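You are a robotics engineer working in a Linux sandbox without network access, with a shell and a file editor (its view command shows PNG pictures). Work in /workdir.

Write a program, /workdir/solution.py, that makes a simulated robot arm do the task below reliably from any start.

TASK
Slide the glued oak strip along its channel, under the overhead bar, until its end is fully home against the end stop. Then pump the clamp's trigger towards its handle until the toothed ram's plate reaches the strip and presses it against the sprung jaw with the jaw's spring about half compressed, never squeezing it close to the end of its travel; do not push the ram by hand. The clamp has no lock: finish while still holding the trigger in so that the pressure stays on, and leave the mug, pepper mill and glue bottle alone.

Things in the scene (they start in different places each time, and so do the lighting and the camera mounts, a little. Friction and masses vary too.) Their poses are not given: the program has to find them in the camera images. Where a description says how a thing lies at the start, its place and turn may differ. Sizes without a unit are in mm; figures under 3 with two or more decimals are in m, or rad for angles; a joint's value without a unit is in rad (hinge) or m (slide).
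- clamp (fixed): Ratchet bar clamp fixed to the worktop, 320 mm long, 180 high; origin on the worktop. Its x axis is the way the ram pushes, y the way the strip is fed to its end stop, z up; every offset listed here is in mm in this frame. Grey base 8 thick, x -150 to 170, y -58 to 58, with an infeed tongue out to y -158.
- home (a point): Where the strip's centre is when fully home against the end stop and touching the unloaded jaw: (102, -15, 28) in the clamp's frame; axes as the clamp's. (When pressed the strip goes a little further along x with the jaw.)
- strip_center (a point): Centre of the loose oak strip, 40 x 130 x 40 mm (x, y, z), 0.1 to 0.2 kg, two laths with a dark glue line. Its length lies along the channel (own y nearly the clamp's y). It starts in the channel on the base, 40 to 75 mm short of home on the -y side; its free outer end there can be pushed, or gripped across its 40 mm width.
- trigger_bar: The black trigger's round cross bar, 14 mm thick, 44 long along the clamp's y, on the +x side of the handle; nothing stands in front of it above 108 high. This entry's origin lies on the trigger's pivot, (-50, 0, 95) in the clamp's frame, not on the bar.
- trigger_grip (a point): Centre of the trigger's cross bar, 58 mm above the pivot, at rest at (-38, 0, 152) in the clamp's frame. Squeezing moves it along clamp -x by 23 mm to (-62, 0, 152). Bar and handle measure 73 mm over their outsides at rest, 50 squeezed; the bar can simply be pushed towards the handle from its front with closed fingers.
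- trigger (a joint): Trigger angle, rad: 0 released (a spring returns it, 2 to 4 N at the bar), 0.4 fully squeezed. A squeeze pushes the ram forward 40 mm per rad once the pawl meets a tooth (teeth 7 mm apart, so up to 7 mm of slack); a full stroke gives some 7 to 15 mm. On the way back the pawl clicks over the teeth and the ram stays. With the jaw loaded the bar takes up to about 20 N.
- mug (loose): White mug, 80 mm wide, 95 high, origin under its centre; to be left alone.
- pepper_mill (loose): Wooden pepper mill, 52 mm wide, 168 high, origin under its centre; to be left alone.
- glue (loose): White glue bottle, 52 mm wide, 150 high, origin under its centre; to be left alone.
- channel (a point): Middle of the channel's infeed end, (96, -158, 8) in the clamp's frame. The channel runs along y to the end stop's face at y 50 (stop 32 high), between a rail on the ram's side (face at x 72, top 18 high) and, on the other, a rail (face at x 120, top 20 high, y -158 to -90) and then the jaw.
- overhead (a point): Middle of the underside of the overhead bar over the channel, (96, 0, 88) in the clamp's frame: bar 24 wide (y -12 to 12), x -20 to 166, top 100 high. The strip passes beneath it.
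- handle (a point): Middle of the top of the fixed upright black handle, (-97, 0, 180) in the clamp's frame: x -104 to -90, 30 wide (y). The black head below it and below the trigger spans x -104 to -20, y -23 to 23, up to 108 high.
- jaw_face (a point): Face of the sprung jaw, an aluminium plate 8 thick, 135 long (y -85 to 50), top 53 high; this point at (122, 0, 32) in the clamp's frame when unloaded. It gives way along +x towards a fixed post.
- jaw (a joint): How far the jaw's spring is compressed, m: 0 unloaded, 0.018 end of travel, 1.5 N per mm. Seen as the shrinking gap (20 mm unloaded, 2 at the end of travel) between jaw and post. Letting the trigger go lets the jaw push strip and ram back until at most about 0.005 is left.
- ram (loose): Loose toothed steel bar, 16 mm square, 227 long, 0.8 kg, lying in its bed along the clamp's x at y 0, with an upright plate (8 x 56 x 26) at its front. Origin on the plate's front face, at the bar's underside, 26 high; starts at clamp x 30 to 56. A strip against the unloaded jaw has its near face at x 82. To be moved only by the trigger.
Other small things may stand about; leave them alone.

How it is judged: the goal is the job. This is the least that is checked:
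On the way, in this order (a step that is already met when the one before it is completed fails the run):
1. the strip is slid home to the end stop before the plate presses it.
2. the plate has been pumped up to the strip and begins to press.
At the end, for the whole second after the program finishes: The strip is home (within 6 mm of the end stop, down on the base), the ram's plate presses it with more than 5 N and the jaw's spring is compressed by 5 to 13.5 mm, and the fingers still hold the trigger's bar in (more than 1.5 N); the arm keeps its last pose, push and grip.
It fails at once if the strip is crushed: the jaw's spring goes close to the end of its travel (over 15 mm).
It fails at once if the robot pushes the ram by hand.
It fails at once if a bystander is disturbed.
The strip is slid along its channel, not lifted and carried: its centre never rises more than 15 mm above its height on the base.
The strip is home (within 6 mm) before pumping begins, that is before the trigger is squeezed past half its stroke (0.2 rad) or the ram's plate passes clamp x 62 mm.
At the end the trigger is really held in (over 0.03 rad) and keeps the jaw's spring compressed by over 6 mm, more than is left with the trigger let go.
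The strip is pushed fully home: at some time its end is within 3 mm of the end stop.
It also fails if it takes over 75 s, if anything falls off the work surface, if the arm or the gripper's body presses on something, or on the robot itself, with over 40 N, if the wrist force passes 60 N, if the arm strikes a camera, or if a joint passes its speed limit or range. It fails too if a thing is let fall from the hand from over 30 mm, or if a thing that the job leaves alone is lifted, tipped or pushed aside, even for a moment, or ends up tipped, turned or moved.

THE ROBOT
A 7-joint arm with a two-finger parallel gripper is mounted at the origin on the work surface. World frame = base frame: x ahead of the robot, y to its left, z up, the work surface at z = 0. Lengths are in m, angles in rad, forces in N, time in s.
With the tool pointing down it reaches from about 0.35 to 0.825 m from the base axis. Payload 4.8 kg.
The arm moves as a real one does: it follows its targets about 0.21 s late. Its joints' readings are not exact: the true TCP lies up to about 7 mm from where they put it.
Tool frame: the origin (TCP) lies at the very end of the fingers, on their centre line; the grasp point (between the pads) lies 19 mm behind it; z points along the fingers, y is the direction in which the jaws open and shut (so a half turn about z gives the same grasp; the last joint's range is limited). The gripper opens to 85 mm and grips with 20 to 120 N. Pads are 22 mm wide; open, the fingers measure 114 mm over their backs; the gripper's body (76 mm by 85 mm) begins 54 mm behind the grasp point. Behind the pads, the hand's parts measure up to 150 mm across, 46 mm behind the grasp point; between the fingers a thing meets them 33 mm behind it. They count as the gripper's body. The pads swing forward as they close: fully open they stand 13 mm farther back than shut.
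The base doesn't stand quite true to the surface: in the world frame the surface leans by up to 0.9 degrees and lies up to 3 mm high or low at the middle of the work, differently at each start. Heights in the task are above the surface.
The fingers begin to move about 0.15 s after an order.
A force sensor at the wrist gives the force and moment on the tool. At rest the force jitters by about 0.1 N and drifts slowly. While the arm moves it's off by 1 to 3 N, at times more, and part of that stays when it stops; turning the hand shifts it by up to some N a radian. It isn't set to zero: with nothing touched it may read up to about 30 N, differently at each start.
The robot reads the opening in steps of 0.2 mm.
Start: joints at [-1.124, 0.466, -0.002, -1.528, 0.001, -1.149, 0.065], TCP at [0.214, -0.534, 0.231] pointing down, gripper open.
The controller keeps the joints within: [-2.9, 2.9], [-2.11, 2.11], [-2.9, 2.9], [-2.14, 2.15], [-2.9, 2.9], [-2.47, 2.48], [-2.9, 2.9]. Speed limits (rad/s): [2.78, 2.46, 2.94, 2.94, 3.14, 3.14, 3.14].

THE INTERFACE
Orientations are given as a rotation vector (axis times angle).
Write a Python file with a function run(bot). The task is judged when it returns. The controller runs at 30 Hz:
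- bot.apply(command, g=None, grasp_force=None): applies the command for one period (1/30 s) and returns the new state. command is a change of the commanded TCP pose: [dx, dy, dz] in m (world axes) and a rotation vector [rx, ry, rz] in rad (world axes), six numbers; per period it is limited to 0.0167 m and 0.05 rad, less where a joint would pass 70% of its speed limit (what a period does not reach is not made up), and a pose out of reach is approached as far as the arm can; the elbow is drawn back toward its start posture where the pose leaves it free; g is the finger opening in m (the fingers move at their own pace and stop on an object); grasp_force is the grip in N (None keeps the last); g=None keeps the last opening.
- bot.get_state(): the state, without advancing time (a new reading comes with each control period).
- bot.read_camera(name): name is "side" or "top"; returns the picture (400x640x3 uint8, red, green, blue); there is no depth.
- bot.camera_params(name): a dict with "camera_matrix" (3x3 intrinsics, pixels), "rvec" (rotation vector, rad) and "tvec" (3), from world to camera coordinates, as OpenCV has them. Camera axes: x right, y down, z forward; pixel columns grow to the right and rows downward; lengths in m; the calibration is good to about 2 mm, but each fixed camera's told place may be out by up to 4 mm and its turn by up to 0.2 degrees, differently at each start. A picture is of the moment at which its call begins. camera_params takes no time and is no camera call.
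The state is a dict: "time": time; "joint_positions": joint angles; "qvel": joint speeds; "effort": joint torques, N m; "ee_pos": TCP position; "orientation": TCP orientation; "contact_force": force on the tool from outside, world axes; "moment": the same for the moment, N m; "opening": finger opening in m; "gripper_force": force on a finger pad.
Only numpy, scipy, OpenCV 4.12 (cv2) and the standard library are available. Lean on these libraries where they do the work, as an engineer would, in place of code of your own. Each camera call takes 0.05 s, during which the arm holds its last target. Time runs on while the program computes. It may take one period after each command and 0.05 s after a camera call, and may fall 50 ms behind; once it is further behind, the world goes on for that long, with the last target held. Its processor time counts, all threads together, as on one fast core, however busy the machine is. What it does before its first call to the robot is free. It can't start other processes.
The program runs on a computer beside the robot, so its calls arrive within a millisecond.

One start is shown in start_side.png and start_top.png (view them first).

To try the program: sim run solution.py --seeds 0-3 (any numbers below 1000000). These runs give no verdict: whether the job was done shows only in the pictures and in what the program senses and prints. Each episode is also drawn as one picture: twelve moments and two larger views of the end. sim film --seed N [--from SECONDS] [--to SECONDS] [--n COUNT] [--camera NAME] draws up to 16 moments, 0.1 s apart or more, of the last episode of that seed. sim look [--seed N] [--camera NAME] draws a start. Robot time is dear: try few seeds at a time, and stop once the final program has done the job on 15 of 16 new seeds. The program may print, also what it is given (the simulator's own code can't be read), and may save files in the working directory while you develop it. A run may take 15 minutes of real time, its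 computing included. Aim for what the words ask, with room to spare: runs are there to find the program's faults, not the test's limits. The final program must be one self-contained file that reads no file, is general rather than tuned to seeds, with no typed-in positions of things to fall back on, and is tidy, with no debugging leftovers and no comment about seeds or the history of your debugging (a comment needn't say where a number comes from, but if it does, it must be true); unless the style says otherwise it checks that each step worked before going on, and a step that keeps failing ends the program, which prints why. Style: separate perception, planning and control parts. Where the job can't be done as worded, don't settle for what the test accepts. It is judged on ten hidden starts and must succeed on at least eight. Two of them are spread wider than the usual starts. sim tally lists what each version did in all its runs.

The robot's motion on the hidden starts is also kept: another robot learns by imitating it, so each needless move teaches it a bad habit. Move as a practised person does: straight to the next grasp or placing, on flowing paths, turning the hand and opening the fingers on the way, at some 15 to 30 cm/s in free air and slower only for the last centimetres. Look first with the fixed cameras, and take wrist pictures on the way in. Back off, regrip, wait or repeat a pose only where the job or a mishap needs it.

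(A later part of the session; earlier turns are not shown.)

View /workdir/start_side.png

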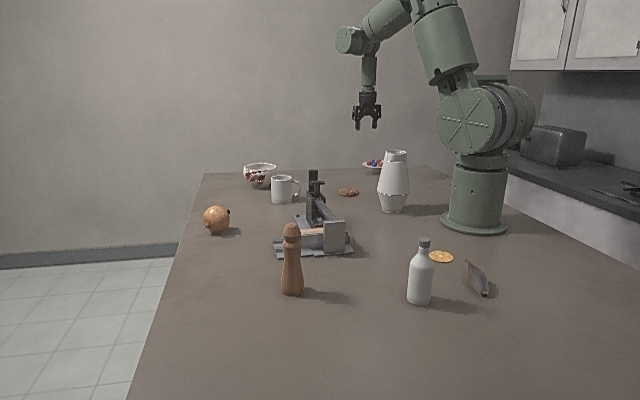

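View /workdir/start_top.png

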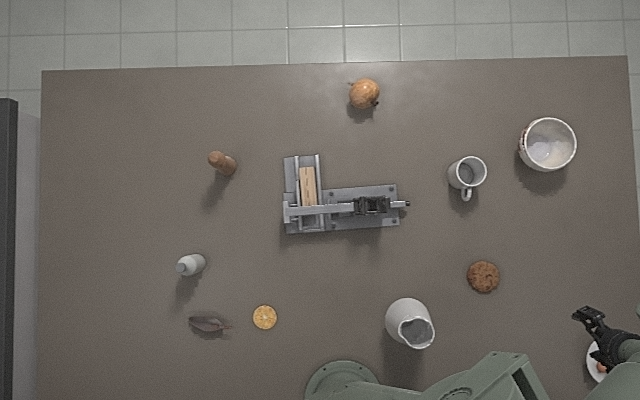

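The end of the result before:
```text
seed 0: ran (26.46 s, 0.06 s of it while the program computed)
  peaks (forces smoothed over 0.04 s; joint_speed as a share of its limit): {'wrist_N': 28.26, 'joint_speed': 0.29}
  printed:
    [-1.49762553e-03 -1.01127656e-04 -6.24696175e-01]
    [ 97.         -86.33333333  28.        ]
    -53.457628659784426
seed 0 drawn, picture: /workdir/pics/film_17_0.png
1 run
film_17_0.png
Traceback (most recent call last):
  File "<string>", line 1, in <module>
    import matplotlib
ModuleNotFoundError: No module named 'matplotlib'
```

View /workdir/pics/film_17_0.png

```bash
cd /workdir; cat > a.py <<'E'
import pickle,numpy as np,cv2
L,pics,pt,ps,C=pickle.load(open('exp.pk','rb'))
f0=L[0,7:10]
for i,r in enumerate(L):
    if i%6==0 and r[0]<6.7 or r[0]>6.7 and i%2==0: print('%.2f'%r[0],*['%.1f'%v for v in np.r_[r[1:7]*1e3,r[7:10]-f0,r[10]*1e3]])
t=[cv2.resize(p[1][110:290,200:440,::-1],None,fx=2,fy=2,interpolation=cv2.INTER_CUBIC) for p in pics]
s=[cv2.resize(p[2][100:280,200:440,::-1],None,fx=2,fy=2,interpolation=cv2.INTER_CUBIC) for p in pics]
for n,t in(('t',t),('s',s)):
    t+= [t[0]*0]*(-len(t)%4);cv2.imwrite(n+'.png',np.vstack([np.hstack(t[i:i+4]) for i in range(0,len(t),4)]))
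E
python3 a.py
```

View /workdir/t.png

View /workdir/s.png

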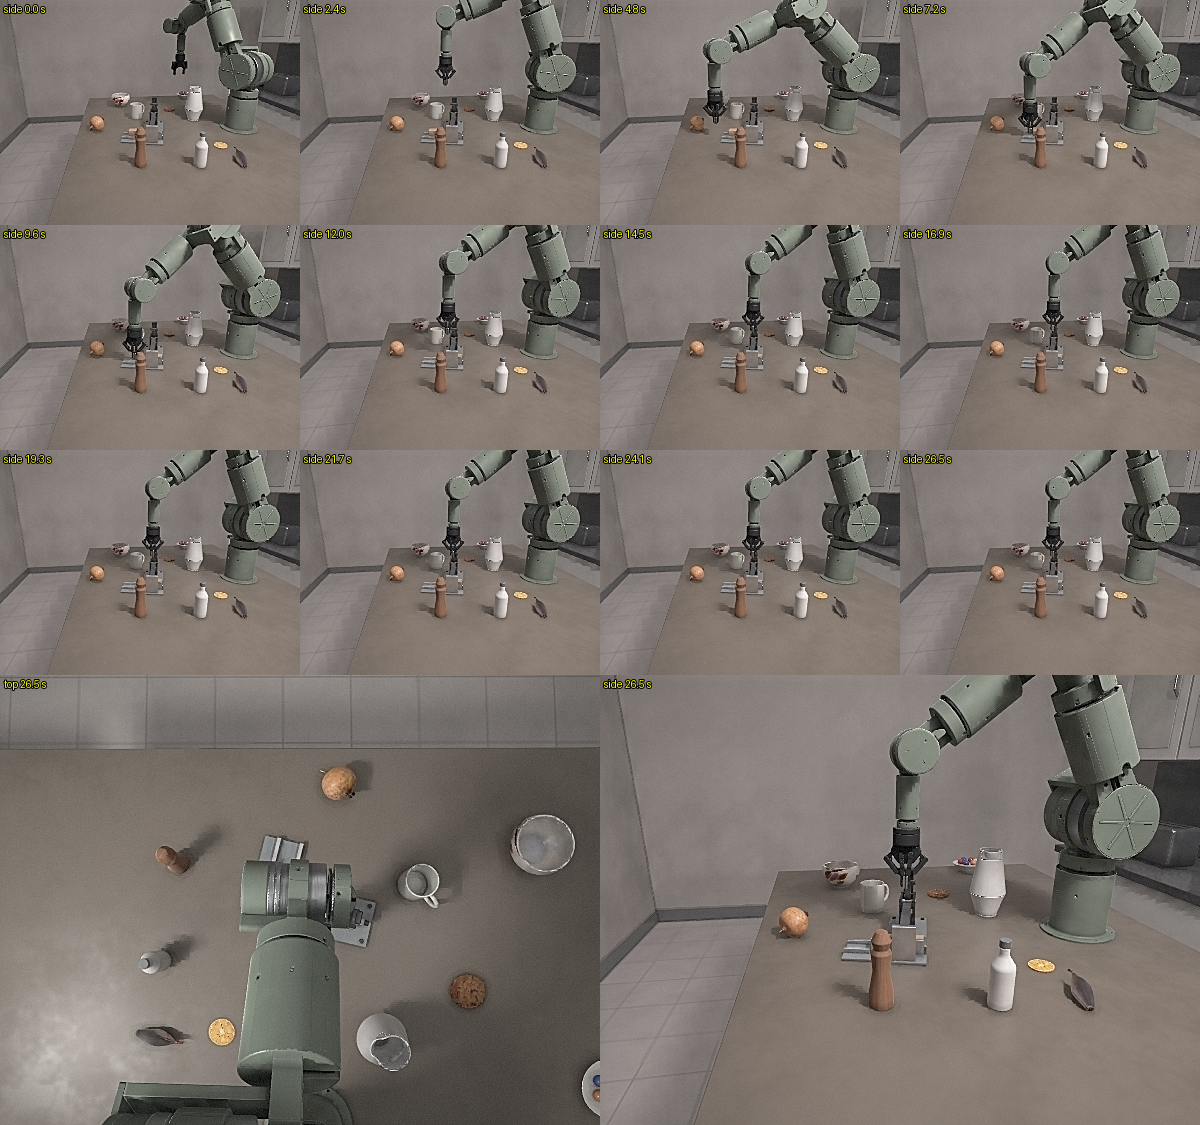

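```text
0.13 -582.6 182.5 230.6 -582.8 182.6 230.6 0.0 0.0 0.0 85.4
0.33 -574.1 177.9 230.7 -582.7 182.5 230.8 0.1 0.5 -0.1 75.5
0.53 -554.1 167.1 231.0 -574.6 176.3 232.0 0.1 0.3 -1.3 46.6
0.73 -524.1 150.8 231.4 -553.9 166.6 232.2 -1.0 0.9 -0.2 14.8
0.93 -485.5 130.0 232.0 -524.3 149.9 233.2 -0.6 -0.0 -1.4 0.0
1.13 -440.0 105.4 232.6 -486.4 129.2 233.9 0.8 -0.7 -0.3 0.0
1.33 -389.0 77.8 233.3 -441.5 105.0 234.8 -0.1 1.1 -0.6 0.0
1.53 -334.1 48.1 234.0 -392.1 79.1 235.8 0.6 0.5 -0.6 0.0
1.73 -276.8 17.1 234.8 -336.0 49.0 236.1 1.3 -1.7 -0.1 0.0
1.93 -218.6 -14.3 235.6 -278.2 21.1 236.5 0.5 -2.3 0.3 0.0
2.13 -161.1 -45.5 236.4 -220.9 -10.7 238.7 -0.1 -0.4 0.9 0.0
2.33 -105.7 -75.4 237.2 -163.8 -41.2 238.8 1.8 -1.4 0.2 0.0
2.53 -53.9 -103.4 237.9 -108.7 -71.0 239.6 -1.1 1.0 0.3 0.0
2.73 -7.4 -128.5 238.6 -57.1 -98.9 240.3 1.2 -2.4 -1.9 0.0
2.93 32.4 -150.1 239.1 -10.5 -124.1 240.8 0.6 -1.8 0.1 0.0
3.13 64.0 -167.1 239.5 29.7 -145.7 241.1 -0.1 -1.7 -0.1 0.0
3.33 85.8 -178.9 239.8 61.7 -163.0 241.2 -0.7 -2.6 -0.7 0.0
3.53 96.3 -184.6 240.0 83.9 -175.0 241.1 0.2 -2.8 -1.2 0.0
3.73 97.0 -185.0 235.3 94.6 -182.9 241.3 -0.2 -2.2 0.1 0.0
3.93 97.0 -185.0 213.2 96.3 -184.8 236.8 -0.5 -0.9 -0.6 0.0
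4.13 97.0 -185.0 178.7 98.7 -187.8 216.9 -2.4 -2.7 0.2 0.0
4.33 97.0 -185.0 137.5 96.1 -186.4 180.0 -0.5 -1.6 0.1 0.0
4.53 97.0 -185.0 95.9 96.1 -186.5 139.9 0.9 -2.5 -0.6 0.0
4.73 97.0 -185.0 59.8 96.3 -185.9 98.5 -0.8 -2.9 0.8 0.0
4.93 97.0 -185.0 35.3 96.8 -184.9 61.8 0.8 -2.7 0.2 0.0
5.13 97.0 -185.0 28.0 96.7 -184.2 37.1 -1.0 -1.1 -1.6 0.0
5.33 97.0 -185.0 28.0 96.9 -184.8 29.8 -0.4 -2.1 -0.3 0.0
5.63 97.0 -183.8 28.0 96.9 -185.8 29.9 -0.4 -1.9 0.0 0.0
5.83 97.0 -175.1 28.0 96.0 -183.4 27.4 -0.7 -2.7 0.0 0.0
6.03 97.0 -160.9 28.0 94.7 -173.0 23.4 -0.3 -2.3 -0.2 0.0
6.23 97.0 -144.3 28.0 96.3 -161.0 28.6 -0.9 -1.7 0.2 0.0
6.43 97.0 -128.5 28.0 96.9 -145.4 30.5 -0.6 -1.6 -0.3 0.0
6.63 97.0 -116.7 28.0 96.7 -129.2 28.8 -0.2 -2.4 0.1 -0.0
6.77 97.0 -112.6 28.0 96.6 -120.8 28.6 -0.6 -2.4 -0.3 -0.0
6.83 97.0 -112.0 28.0 96.7 -117.7 28.7 -0.6 -2.5 -0.0 -0.0
6.90 97.0 -111.3 28.0 96.7 -115.3 28.9 -0.4 -1.9 0.4 -0.0
6.97 97.0 -110.7 28.0 96.7 -113.8 29.1 -0.4 -2.2 -0.2 -0.0
7.03 97.0 -110.0 28.0 96.7 -112.9 29.0 -0.6 -2.9 0.6 -0.0
7.10 97.0 -109.3 28.0 96.7 -112.1 28.7 -0.1 -2.8 0.8 -0.0
7.17 97.0 -108.7 28.0 96.6 -111.2 28.3 0.1 -2.6 1.1 -0.0
7.23 97.0 -108.0 28.0 96.5 -110.3 28.0 0.1 -2.6 0.5 -0.0
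7.30 97.0 -107.3 28.0 96.4 -109.5 27.9 -0.3 -2.7 0.4 -0.0
7.37 97.0 -106.7 28.0 96.4 -108.7 28.0 -0.2 -2.6 -0.4 -0.0
7.43 97.0 -106.0 28.0 96.5 -108.1 28.2 -0.2 -2.4 -0.4 -0.0
7.50 97.0 -105.3 28.0 96.6 -107.5 28.4 -0.4 -2.5 -0.3 -0.0
7.57 97.0 -104.7 28.0 96.6 -106.9 28.6 -0.2 -2.6 -0.5 -0.0
7.63 97.0 -104.0 28.0 96.7 -106.3 28.8 -0.3 -2.5 -0.4 -0.0
7.70 97.0 -103.3 28.0 96.7 -105.7 28.8 -0.2 -2.5 -0.5 -0.0
7.77 97.0 -102.7 28.0 96.6 -105.0 28.7 -0.2 -2.5 -0.1 -0.0
7.83 97.0 -102.0 28.0 96.6 -104.3 28.7 -0.1 -2.8 0.4 -0.0
7.90 97.0 -101.3 28.0 96.6 -103.6 28.6 0.0 -2.8 0.8 -0.0
7.97 97.0 -100.7 28.0 96.6 -103.0 28.7 -0.3 -2.8 0.6 -0.0
8.03 97.0 -100.0 28.0 96.6 -102.3 28.7 -0.5 -2.8 0.4 -0.0
8.10 97.0 -99.3 28.0 96.6 -101.6 28.7 -0.1 -2.9 0.8 -0.0
8.17 97.0 -98.7 28.0 96.7 -100.9 28.7 -0.3 -2.5 0.6 -0.0
8.23 97.0 -98.0 28.0 96.6 -100.3 28.7 -0.2 -2.8 0.8 -0.0
8.30 97.0 -97.3 28.0 96.6 -99.6 28.7 -0.4 -3.0 0.6 -0.0
8.37 97.0 -96.7 28.0 96.6 -99.0 28.7 -0.7 -2.7 0.6 -0.0
8.43 97.0 -96.0 28.0 96.6 -98.3 28.7 -0.7 -2.6 0.7 -0.0
8.50 97.0 -95.3 28.0 96.6 -97.6 28.7 -0.3 -2.8 0.7 -0.0
8.57 97.0 -94.7 28.0 96.7 -97.0 28.7 -0.3 -3.0 0.4 -0.0
8.63 97.0 -94.0 28.0 96.6 -96.3 28.6 -0.7 -3.0 0.3 -0.0
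8.70 97.0 -93.3 28.0 96.6 -95.6 28.7 -0.6 -2.8 0.7 -0.0
8.77 97.0 -92.7 28.0 96.6 -94.9 28.7 -0.2 -3.1 0.5 -0.0
8.83 97.0 -92.0 28.0 96.6 -94.3 28.7 -0.3 -2.7 0.4 -0.0
8.90 97.0 -91.3 28.0 96.6 -93.6 28.6 -0.5 -2.8 0.6 -0.0
8.97 97.0 -90.7 28.0 96.6 -92.9 28.7 -0.7 -2.6 1.0 -0.0
9.03 97.0 -90.0 28.0 96.7 -92.2 28.7 -0.6 -2.8 1.1 -0.0
9.10 97.0 -89.3 28.0 96.6 -91.6 28.6 -0.5 -2.5 0.7 -0.0
9.17 97.0 -88.7 28.0 96.6 -90.9 28.7 -0.4 -2.8 0.6 -0.0
9.23 97.0 -88.0 28.0 96.6 -90.3 28.7 -0.4 -2.7 0.6 -0.0
9.30 97.0 -87.3 28.0 96.6 -89.6 28.7 -0.6 -2.8 0.7 -0.0
9.37 97.0 -86.7 28.0 96.7 -89.4 28.8 -0.7 -7.4 0.2 -0.0
9.43 97.0 -86.3 28.0 96.6 -89.3 28.9 -0.8 -10.4 0.9 -0.0
9.50 97.0 -86.3 28.0 96.5 -89.2 29.2 -1.1 -12.3 1.0 -0.0
9.57 97.0 -86.3 28.0 96.5 -89.1 29.4 -1.2 -14.0 1.2 -0.0
9.63 97.0 -86.3 28.0 96.5 -89.1 29.7 -1.2 -14.6 1.2 -0.0
9.70 97.0 -86.3 28.0 96.5 -89.0 29.8 -1.3 -14.7 1.2 -0.0
9.77 97.0 -86.3 28.0 96.5 -89.1 29.8 -1.2 -14.8 1.3 -0.0
9.93 97.0 -86.8 28.0 96.5 -89.0 29.8 -1.2 -15.0 1.1 -0.0
10.00 97.0 -90.0 28.0 96.5 -89.0 29.8 -1.2 -15.2 1.2 -0.0
10.07 97.0 -95.2 28.0 96.5 -89.0 29.8 -1.3 -15.2 1.3 -0.0
10.13 97.0 -101.1 28.0 96.5 -89.0 29.8 -1.4 -14.0 0.6 -0.0
10.20 97.0 -106.3 28.0 96.6 -89.6 30.5 -0.1 -1.6 -0.6 -0.0
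10.27 97.0 -109.5 28.0 97.0 -92.2 31.6 -0.9 -0.6 -0.4 0.0
10.33 97.0 -110.0 28.6 98.8 -98.2 32.2 -0.4 -2.6 -0.2 0.0
10.40 97.0 -110.0 32.8 99.7 -104.1 31.5 0.2 -2.0 0.5 0.0
10.47 97.0 -110.0 40.6 98.8 -107.2 29.7 0.3 -3.1 -0.2 0.0
10.53 97.0 -110.0 51.0 97.2 -107.0 28.8 -0.4 -2.6 -0.5 0.0
10.60 97.0 -110.0 63.4 95.7 -105.5 30.4 -0.7 -2.5 -1.0 0.0
10.67 97.0 -110.0 77.0 94.8 -104.5 35.6 -1.0 -2.8 -0.1 0.0
10.73 97.0 -110.0 91.0 94.9 -105.0 45.5 -1.1 -2.9 -0.8 0.0
10.80 97.0 -110.0 104.6 95.4 -106.8 59.7 -2.5 -1.1 -0.2 0.0
10.87 97.0 -110.0 117.0 96.0 -109.0 75.9 -1.8 -1.3 -0.3 0.0
10.93 97.0 -110.0 127.4 96.3 -110.7 91.9 -1.5 -2.9 -0.3 0.0
11.00 97.0 -110.0 135.2 96.5 -111.7 106.5 -0.7 -2.5 -0.2 0.0
11.07 97.0 -110.0 139.4 96.6 -112.2 119.1 -0.2 -2.9 -0.2 0.0
11.13 96.7 -109.6 140.0 96.6 -112.6 129.1 -1.0 -1.8 0.9 0.0
11.20 94.1 -106.9 140.0 96.6 -112.7 135.9 0.2 -1.3 0.2 0.0
11.27 89.4 -101.9 140.0 96.1 -112.3 139.1 -0.6 -1.7 0.5 0.0
11.33 82.9 -94.8 140.0 95.6 -112.4 140.6 -0.5 -2.5 0.1 0.0
11.40 75.0 -86.2 140.0 94.8 -109.2 140.6 0.1 -3.5 -0.0 0.0
11.47 65.9 -76.5 140.0 90.9 -102.1 138.8 -0.0 -2.7 -1.6 0.0
11.53 56.1 -65.9 140.0 83.7 -93.9 137.4 -0.8 -2.2 -1.1 0.0
11.60 46.0 -55.0 140.0 75.4 -85.3 137.5 -0.4 -1.8 -0.2 0.0
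11.67 35.9 -44.1 140.0 66.7 -76.4 138.6 -1.1 -2.4 0.7 0.0
11.73 26.1 -33.5 140.0 57.5 -67.0 139.9 -1.0 -3.9 0.5 0.0
11.80 17.0 -23.8 140.0 48.0 -57.0 140.9 -0.5 -1.7 0.5 0.0
11.87 9.1 -15.2 140.0 38.2 -46.7 141.6 -1.3 -0.9 0.2 0.0
11.93 2.6 -8.1 140.0 28.7 -36.6 142.1 -1.2 -3.9 0.1 0.0
12.00 -2.1 -3.1 140.0 19.9 -27.2 142.5 -1.3 -2.6 -0.9 0.0
12.07 -4.7 -0.4 140.0 12.2 -18.8 142.7 -0.6 -2.1 -0.4 0.0
12.13 -5.0 -0.0 140.0 5.9 -12.0 143.0 -0.8 -2.0 -0.6 0.0
12.20 -5.0 -0.0 140.0 1.5 -7.3 143.0 -1.2 -2.1 0.6 0.0
12.27 -5.0 -0.0 140.0 -1.4 -4.3 142.8 -0.4 -1.5 -0.1 0.0
12.33 -5.0 -0.0 140.0 -3.0 -2.7 142.1 -0.0 -2.0 0.4 0.0
12.40 -5.0 -0.0 140.0 -3.8 -1.9 141.4 -0.2 -1.6 -0.2 0.0
12.57 -5.4 -0.0 140.0 -5.1 -1.0 140.7 0.2 -2.0 -0.1 0.0
12.63 -6.2 0.0 140.0 -5.5 -0.8 140.5 -0.1 -2.0 0.2 0.0
12.70 -7.0 0.0 140.0 -5.8 -0.5 140.4 -0.4 -2.2 -0.1 0.0
12.77 -7.8 0.0 140.0 -6.1 -0.3 140.3 -0.3 -2.1 0.1 0.0
12.83 -8.6 0.0 140.0 -6.5 -0.2 140.2 -0.2 -2.0 0.2 0.0
12.90 -9.4 0.0 140.0 -6.8 0.0 140.1 -0.1 -2.1 -0.1 0.0
12.97 -10.2 0.0 140.0 -7.4 0.1 140.0 -0.3 -2.4 0.3 0.0
13.03 -11.0 0.0 140.0 -8.4 0.1 140.0 -0.4 -2.3 0.2 0.0
13.10 -11.8 0.0 140.0 -9.4 0.1 139.9 0.1 -2.3 -0.2 0.0
13.17 -12.6 0.0 140.0 -10.4 0.1 139.9 -0.2 -2.1 0.3 0.0
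13.23 -13.4 0.0 140.0 -11.4 0.1 139.8 -0.2 -2.2 -0.2 0.0
13.30 -14.2 0.0 140.0 -12.2 0.1 139.8 -0.4 -2.4 -0.5 0.0
13.37 -15.0 0.0 140.0 -13.0 0.0 139.9 -0.2 -2.0 -0.2 0.0
13.43 -15.8 0.0 140.0 -13.8 -0.1 140.2 -0.2 -1.7 0.2 0.0
13.50 -16.6 0.0 140.0 -14.6 -0.2 140.5 -0.2 -1.8 -0.1 0.0
13.57 -17.4 0.0 140.0 -15.3 -0.3 140.7 -0.1 -1.7 -0.2 0.0
13.63 -18.2 0.0 140.0 -16.1 -0.3 140.8 -0.2 -1.9 -0.2 0.0
13.70 -19.0 0.0 140.0 -16.9 -0.3 140.9 -0.3 -2.1 -0.2 0.0
13.77 -19.8 0.0 140.0 -17.7 -0.3 140.8 -0.3 -2.0 0.4 0.0
13.83 -20.6 0.0 140.0 -18.5 -0.3 140.7 -0.6 -1.8 -0.1 0.0
13.90 -21.4 0.0 140.0 -19.4 -0.2 140.7 -0.5 -1.9 0.1 0.0
13.97 -22.2 0.0 140.0 -20.2 -0.2 140.6 -0.4 -1.7 0.4 0.0
14.03 -23.0 0.0 140.0 -21.0 -0.2 140.6 -0.1 -1.8 0.1 0.0
14.10 -23.8 0.0 140.0 -21.8 -0.2 140.5 -0.1 -1.8 0.4 0.0
14.17 -24.6 0.0 140.0 -22.5 -0.2 140.5 0.1 -1.9 0.2 0.0
14.23 -25.4 0.0 140.0 -23.4 -0.1 140.4 -0.3 -1.9 -0.0 0.0
14.30 -26.2 0.0 140.0 -24.2 -0.1 140.4 -0.0 -2.1 -0.1 0.0
14.37 -27.0 0.0 140.0 -25.0 -0.2 140.5 -0.3 -1.9 -0.0 0.0
14.43 -27.8 0.0 140.0 -25.8 -0.2 140.6 -0.3 -2.0 -0.5 0.0
14.50 -28.6 0.0 140.0 -26.5 -0.3 140.8 -0.0 -2.1 0.2 0.0
14.57 -29.4 0.0 140.0 -27.3 -0.3 140.9 -0.5 -2.2 0.2 0.0
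14.63 -30.2 0.0 140.0 -28.1 -0.3 140.9 -0.6 -2.2 -0.2 0.0
14.70 -31.0 0.0 140.0 -28.9 -0.3 140.9 -0.3 -2.2 -0.2 0.0
14.77 -31.8 0.0 140.0 -29.7 -0.3 140.8 -0.1 -2.1 0.2 0.0
14.83 -32.6 0.0 140.0 -30.4 -0.3 140.7 2.6 -1.4 2.4 0.0
14.90 -33.4 0.0 140.0 -30.9 -0.3 140.7 2.7 -1.3 3.0 0.0
14.97 -34.2 0.0 140.0 -31.7 -0.3 140.7 2.9 -1.4 3.4 0.0
15.03 -35.0 0.0 140.0 -32.6 -0.3 140.6 2.7 -1.9 3.1 0.0
15.10 -35.8 0.0 140.0 -33.5 -0.3 140.6 3.1 -2.0 3.4 -0.0
15.17 -36.6 0.0 140.0 -34.4 -0.3 140.5 3.0 -1.8 3.1 -0.0
15.23 -37.4 0.0 140.0 -35.3 -0.2 140.4 2.7 -2.4 2.9 -0.0
15.30 -38.2 0.0 140.0 -36.1 -0.2 140.5 2.9 -2.0 3.1 -0.0
15.37 -39.0 0.0 140.0 -36.7 -0.3 140.6 4.4 -1.7 2.7 -0.0
15.43 -39.8 0.0 140.0 -37.4 -0.3 140.8 4.7 -1.6 2.4 -0.0
15.50 -40.6 0.0 140.0 -38.1 -0.2 140.9 4.8 -1.4 4.0 -0.0
15.57 -41.4 0.0 140.0 -38.9 -0.3 141.0 5.1 -1.0 5.6 0.0
15.63 -42.2 0.0 140.0 -39.7 -0.3 141.0 5.0 -0.9 5.8 0.0
15.70 -43.0 0.0 140.0 -40.5 -0.3 141.0 5.1 -0.8 6.0 0.0
15.77 -43.8 0.0 140.0 -41.4 -0.3 141.0 5.1 -1.2 5.7 0.0
15.83 -44.6 0.0 140.0 -42.2 -0.3 141.0 5.3 -1.2 5.6 0.0
15.90 -45.4 0.0 140.0 -43.0 -0.3 141.0 5.0 -1.2 5.3 0.0
15.97 -46.2 0.0 140.0 -43.8 -0.3 141.0 5.1 -1.0 5.4 0.0
16.03 -47.0 0.0 140.0 -44.6 -0.3 141.0 4.8 -1.3 5.7 0.0
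16.10 -47.8 0.0 140.0 -45.4 -0.3 141.0 4.8 -1.4 5.3 0.0
16.17 -48.6 0.0 140.0 -46.2 -0.3 141.0 4.5 -1.1 5.3 0.0
16.23 -49.4 0.0 140.0 -47.1 -0.3 141.0 4.5 -1.2 4.9 0.0
16.30 -50.2 0.0 140.0 -47.8 -0.3 141.0 4.3 -1.3 5.2 0.0
16.37 -51.0 0.0 140.0 -48.7 -0.3 141.0 4.0 -1.2 5.3 0.0
16.43 -51.8 0.0 140.0 -49.5 -0.3 141.0 3.7 -0.8 5.0 0.0
16.50 -52.6 0.0 140.0 -50.3 -0.3 140.9 4.4 -1.2 4.6 0.0
16.57 -53.4 0.0 140.0 -51.1 -0.3 140.9 4.5 -1.2 4.5 0.0
16.63 -54.2 0.0 140.0 -52.0 -0.3 140.9 4.3 -1.4 4.3 0.0
16.70 -55.0 0.0 140.0 -52.8 -0.3 140.8 4.4 -1.1 3.7 0.0
16.77 -55.8 0.0 140.0 -53.3 -0.3 140.7 13.0 -0.4 6.7 0.0
16.83 -55.8 0.0 140.0 -53.4 -0.3 140.7 16.9 0.0 9.8 0.0
16.90 -55.8 0.0 140.0 -53.5 -0.3 140.7 21.4 0.5 12.0 0.0
16.97 -55.8 0.0 140.0 -53.5 -0.3 140.6 22.9 1.0 13.2 0.0
17.03 -55.8 0.0 140.0 -53.5 -0.3 140.6 23.7 1.1 14.0 0.0
17.10 -55.8 0.0 140.0 -53.5 -0.3 140.6 24.1 1.1 14.2 0.0
17.27 -55.1 0.0 140.0 -53.5 -0.3 140.6 23.9 1.2 14.2 0.0
17.33 -53.0 0.0 140.0 -53.5 -0.3 140.6 23.9 1.2 14.2 0.0
17.40 -50.0 0.0 140.0 -53.5 -0.3 140.6 23.8 1.3 14.3 0.0
17.47 -46.3 0.0 140.0 -53.5 -0.4 140.6 23.8 1.0 14.2 0.0
17.53 -42.2 0.0 140.0 -53.3 -0.3 140.7 15.2 -1.0 12.2 0.0
17.60 -38.0 0.0 140.0 -52.1 -0.1 140.6 2.1 -3.9 1.0 -0.0
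17.67 -34.1 0.0 140.0 -49.8 0.2 140.6 1.5 -3.6 0.4 -0.0
17.73 -30.7 0.0 140.0 -46.2 0.7 140.6 1.2 -3.3 -0.5 -0.0
17.80 -28.1 0.0 140.0 -42.0 1.3 140.6 1.7 -4.3 -0.8 -0.0
17.87 -26.7 0.0 140.0 -37.9 1.9 140.6 2.0 -3.2 -1.3 -0.0
17.93 -26.5 0.0 140.0 -34.6 2.2 140.7 1.3 -1.7 -1.1 -0.0
18.00 -26.5 0.0 140.0 -31.4 1.6 141.0 1.3 -0.6 -1.2 0.0
18.07 -26.5 0.0 140.0 -29.0 0.6 141.4 0.3 -1.9 0.3 0.0
18.13 -26.5 0.0 140.0 -27.9 -0.0 141.4 -0.3 -1.8 0.1 0.0
18.30 -27.1 0.0 140.0 -27.5 -0.1 140.5 -0.4 -2.4 0.1 0.0
18.37 -28.5 0.0 140.0 -27.5 0.0 140.3 -0.6 -2.1 0.1 0.0
18.43 -29.8 0.0 140.0 -27.5 0.0 140.3 -0.5 -2.0 0.0 0.0
18.50 -31.1 0.0 140.0 -27.5 0.0 140.3 -0.6 -2.1 0.0 0.0
18.57 -32.5 0.0 140.0 -27.5 0.1 140.3 -0.4 -1.9 0.1 0.0
18.63 -33.8 0.0 140.0 -27.6 0.0 140.3 -0.1 -2.0 -0.3 0.0
18.70 -35.1 0.0 140.0 -28.4 -0.1 140.2 -0.3 -2.3 -0.1 0.0
18.77 -36.5 0.0 140.0 -29.8 -0.3 140.3 -0.5 -1.9 0.2 0.0
18.83 -37.8 0.0 140.0 -31.5 -0.6 140.3 3.0 -0.5 2.3 0.0
18.90 -39.1 0.0 140.0 -33.2 -0.9 140.3 2.9 -0.7 2.6 0.0
18.97 -40.5 0.0 140.0 -34.6 -1.2 140.3 6.9 1.8 6.4 0.0
19.03 -41.8 0.0 140.0 -36.0 -1.3 140.3 5.8 1.5 5.4 0.0
19.10 -43.1 0.0 140.0 -37.2 -1.5 140.3 5.3 1.3 5.0 0.0
19.17 -44.5 0.0 140.0 -38.3 -1.7 140.3 5.1 1.4 4.8 0.0
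19.23 -45.8 0.0 140.0 -39.5 -1.9 140.3 5.3 2.0 4.6 0.0
19.30 -47.1 0.0 140.0 -40.7 -2.0 140.3 5.3 2.3 4.4 0.0
19.37 -48.5 0.0 140.0 -42.2 -2.2 140.3 4.7 2.0 3.2 0.0
19.43 -49.8 0.0 140.0 -43.7 -2.4 140.4 4.8 2.4 3.1 0.0
19.50 -51.1 0.0 140.0 -45.1 -2.5 140.4 4.7 2.5 2.6 0.0
19.57 -52.5 0.0 140.0 -46.5 -2.7 140.4 4.5 2.6 1.8 0.0
19.63 -52.5 0.0 140.0 -47.8 -2.8 140.4 5.0 3.2 1.0 0.0
19.70 -52.5 0.0 140.0 -49.0 -2.9 140.5 4.3 2.9 -0.5 0.0
19.77 -52.5 0.0 140.0 -49.9 -3.0 140.5 4.3 2.8 -0.9 0.0
19.83 -52.5 0.0 140.0 -50.4 -3.1 140.5 4.3 3.2 -1.5 0.0
19.90 -52.5 0.0 140.0 -50.6 -3.1 140.5 4.4 3.6 -1.6 0.0
20.07 -51.8 0.0 140.0 -50.6 -3.1 140.5 4.5 3.0 -1.5 0.0
20.13 -50.0 0.0 140.0 -50.7 -3.1 140.5 4.5 3.2 -1.4 0.0
20.20 -47.3 0.0 140.0 -50.6 -3.1 140.5 4.5 3.0 -1.3 0.0
20.27 -44.0 0.0 140.0 -50.6 -3.1 140.5 4.7 3.1 -1.4 0.0
20.33 -40.4 0.0 140.0 -50.5 -3.1 140.5 3.0 1.5 -1.5 0.0
20.40 -36.7 0.0 140.0 -49.3 -3.0 140.5 1.4 -1.5 -0.5 0.0
20.47 -33.2 0.0 140.0 -46.7 -2.7 140.5 0.8 -3.6 -0.4 -0.0
20.53 -30.2 0.0 140.0 -43.0 -2.2 140.5 0.7 -3.4 -0.7 -0.0
20.60 -27.9 0.0 140.0 -39.1 -1.6 140.5 0.8 -3.6 -0.8 -0.0
20.67 -26.6 0.0 140.0 -35.6 -1.0 140.5 0.8 -3.1 -1.4 -0.0
20.73 -26.5 0.0 140.0 -32.6 -0.6 140.5 1.1 -2.3 -1.9 -0.0
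20.80 -26.5 0.0 140.0 -30.6 -0.3 140.5 0.6 -2.5 -0.9 -0.0
20.87 -26.5 0.0 140.0 -29.4 -0.0 140.5 -0.2 -2.1 -0.1 0.0
20.93 -26.5 0.0 140.0 -28.9 0.1 140.5 -0.5 -2.0 -0.2 0.0
21.10 -27.1 0.0 140.0 -28.5 0.1 140.5 -0.4 -2.2 0.1 0.0
21.17 -28.5 0.0 140.0 -28.1 0.1 140.4 -0.4 -2.3 0.0 0.0
21.23 -29.8 0.0 140.0 -27.8 0.1 140.4 -0.3 -2.3 0.0 0.0
21.30 -31.1 0.0 140.0 -27.8 0.1 140.4 -0.2 -2.1 -0.0 0.0
21.37 -32.5 0.0 140.0 -27.8 0.1 140.4 -0.4 -2.0 0.1 0.0
21.43 -33.8 0.0 140.0 -27.9 0.1 140.4 -0.2 -2.0 0.1 0.0
21.50 -35.1 0.0 140.0 -28.7 -0.1 140.4 -0.2 -1.9 -0.3 0.0
21.57 -36.5 0.0 140.0 -30.2 -0.3 140.4 4.1 -1.3 0.1 0.0
21.63 -37.8 0.0 140.0 -31.9 -0.6 140.5 3.5 0.2 2.8 0.0
21.70 -39.1 0.0 140.0 -33.3 -0.9 140.8 4.1 2.4 2.6 0.0
21.77 -40.5 0.0 140.0 -34.4 -1.1 141.1 5.2 3.0 1.3 0.0
21.83 -41.8 0.0 140.0 -35.7 -1.4 141.3 5.1 2.7 1.2 0.0
21.90 -43.1 0.0 140.0 -36.7 -1.7 141.5 5.0 3.2 2.3 0.0
21.97 -44.5 0.0 140.0 -37.8 -1.9 141.6 5.6 3.4 3.3 0.0
22.03 -45.8 0.0 140.0 -38.8 -2.1 141.7 5.4 3.2 3.3 0.0
22.10 -47.1 0.0 140.0 -40.0 -2.3 141.8 4.9 2.9 3.1 0.0
22.17 -48.5 0.0 140.0 -41.1 -2.4 141.8 5.0 3.1 1.9 0.0
22.23 -49.8 0.0 140.0 -42.2 -2.6 141.9 4.9 3.0 3.0 0.0
22.30 -51.1 0.0 140.0 -43.4 -2.4 141.9 5.7 -0.3 5.4 0.0
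22.37 -52.5 0.0 140.0 -44.6 -2.4 141.9 5.8 -0.4 5.9 0.0
22.43 -52.5 0.0 140.0 -46.0 -2.4 142.0 5.5 0.2 5.1 0.0
22.50 -52.5 0.0 140.0 -47.5 -2.4 142.0 4.7 -0.4 4.3 0.0
22.57 -52.5 0.0 140.0 -48.4 -2.3 142.0 4.5 -1.1 4.0 0.0
22.63 -52.5 0.0 140.0 -49.0 -2.3 142.0 4.6 -2.2 4.4 0.0
22.70 -52.5 0.0 140.0 -49.7 -2.1 141.9 4.9 -4.6 4.7 -0.0
22.87 -51.8 0.0 140.0 -50.2 -2.0 141.9 5.4 -6.3 3.7 -0.0
22.93 -50.0 0.0 140.0 -50.2 -2.0 141.9 5.3 -6.0 3.6 -0.0
23.00 -47.3 0.0 140.0 -50.2 -2.0 141.9 5.2 -6.1 3.7 -0.0
23.07 -44.0 0.0 140.0 -50.3 -1.9 141.9 5.1 -6.0 3.6 -0.0
23.13 -40.4 0.0 140.0 -50.1 -1.9 141.9 3.8 -6.0 2.9 -0.0
23.20 -36.7 0.0 140.0 -48.9 -1.8 141.9 1.6 -3.8 0.3 -0.0
23.27 -33.2 0.0 140.0 -46.4 -1.4 141.9 0.9 -3.7 -0.1 -0.0
23.33 -30.2 0.0 140.0 -42.8 -0.9 141.9 1.3 -3.3 -0.7 -0.0
23.40 -27.9 0.0 140.0 -39.0 -0.3 141.9 1.3 -3.3 -0.8 -0.0
23.47 -26.6 0.0 140.0 -35.5 0.3 141.9 0.2 -2.9 -0.9 -0.0
23.53 -26.5 0.0 140.0 -32.5 0.7 141.9 1.8 -2.8 -1.7 -0.0
23.60 -26.5 0.0 140.0 -30.5 1.1 141.8 0.8 -3.1 -0.4 -0.0
23.67 -26.5 0.0 140.0 -29.4 1.3 141.6 -0.4 -1.4 -0.2 -0.0
23.73 -26.5 0.0 140.0 -28.7 1.6 141.0 -0.6 -2.0 0.2 0.0
23.90 -27.1 0.0 140.0 -27.6 2.0 139.5 -0.3 -2.1 -0.2 0.0
23.97 -28.5 0.0 140.0 -27.3 1.3 139.6 -0.4 -2.4 -0.1 0.0
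24.03 -29.8 0.0 140.0 -27.1 0.6 140.0 -0.5 -1.9 -0.3 0.0
24.10 -31.1 0.0 140.0 -27.1 0.3 140.1 -0.3 -2.2 -0.1 0.0
24.17 -32.5 0.0 140.0 -27.0 0.3 140.1 -0.3 -2.1 -0.1 0.0
24.23 -33.8 0.0 140.0 -27.2 0.3 140.1 0.0 -2.3 -0.1 0.0
24.30 -35.1 0.0 140.0 -28.0 0.1 140.1 -0.2 -2.3 -0.2 0.0
24.37 -36.5 0.0 140.0 -29.6 -0.1 140.1 -0.2 -1.7 0.0 0.0
24.43 -37.8 0.0 140.0 -31.3 -0.4 140.1 2.4 -0.5 3.1 0.0
24.50 -39.1 0.0 140.0 -32.8 -0.6 140.1 8.8 2.7 9.7 0.0
24.57 -40.5 0.0 140.0 -34.0 -0.9 140.1 11.4 3.9 12.2 0.0
24.63 -41.8 0.0 140.0 -35.2 -1.0 140.1 12.5 4.9 12.7 0.0
24.70 -42.5 0.0 140.0 -36.2 -1.2 140.1 13.1 5.6 12.5 0.0
24.77 -42.5 0.0 140.0 -37.3 -1.3 140.1 13.6 6.5 14.1 0.0
24.83 -42.5 0.0 140.0 -38.1 -1.5 140.1 14.5 6.6 13.8 0.0
24.90 -42.5 0.0 140.0 -38.6 -1.5 140.1 14.9 7.4 15.3 0.0
24.97 -42.5 0.0 140.0 -38.8 -1.5 140.1 15.1 7.6 15.3 0.0
```

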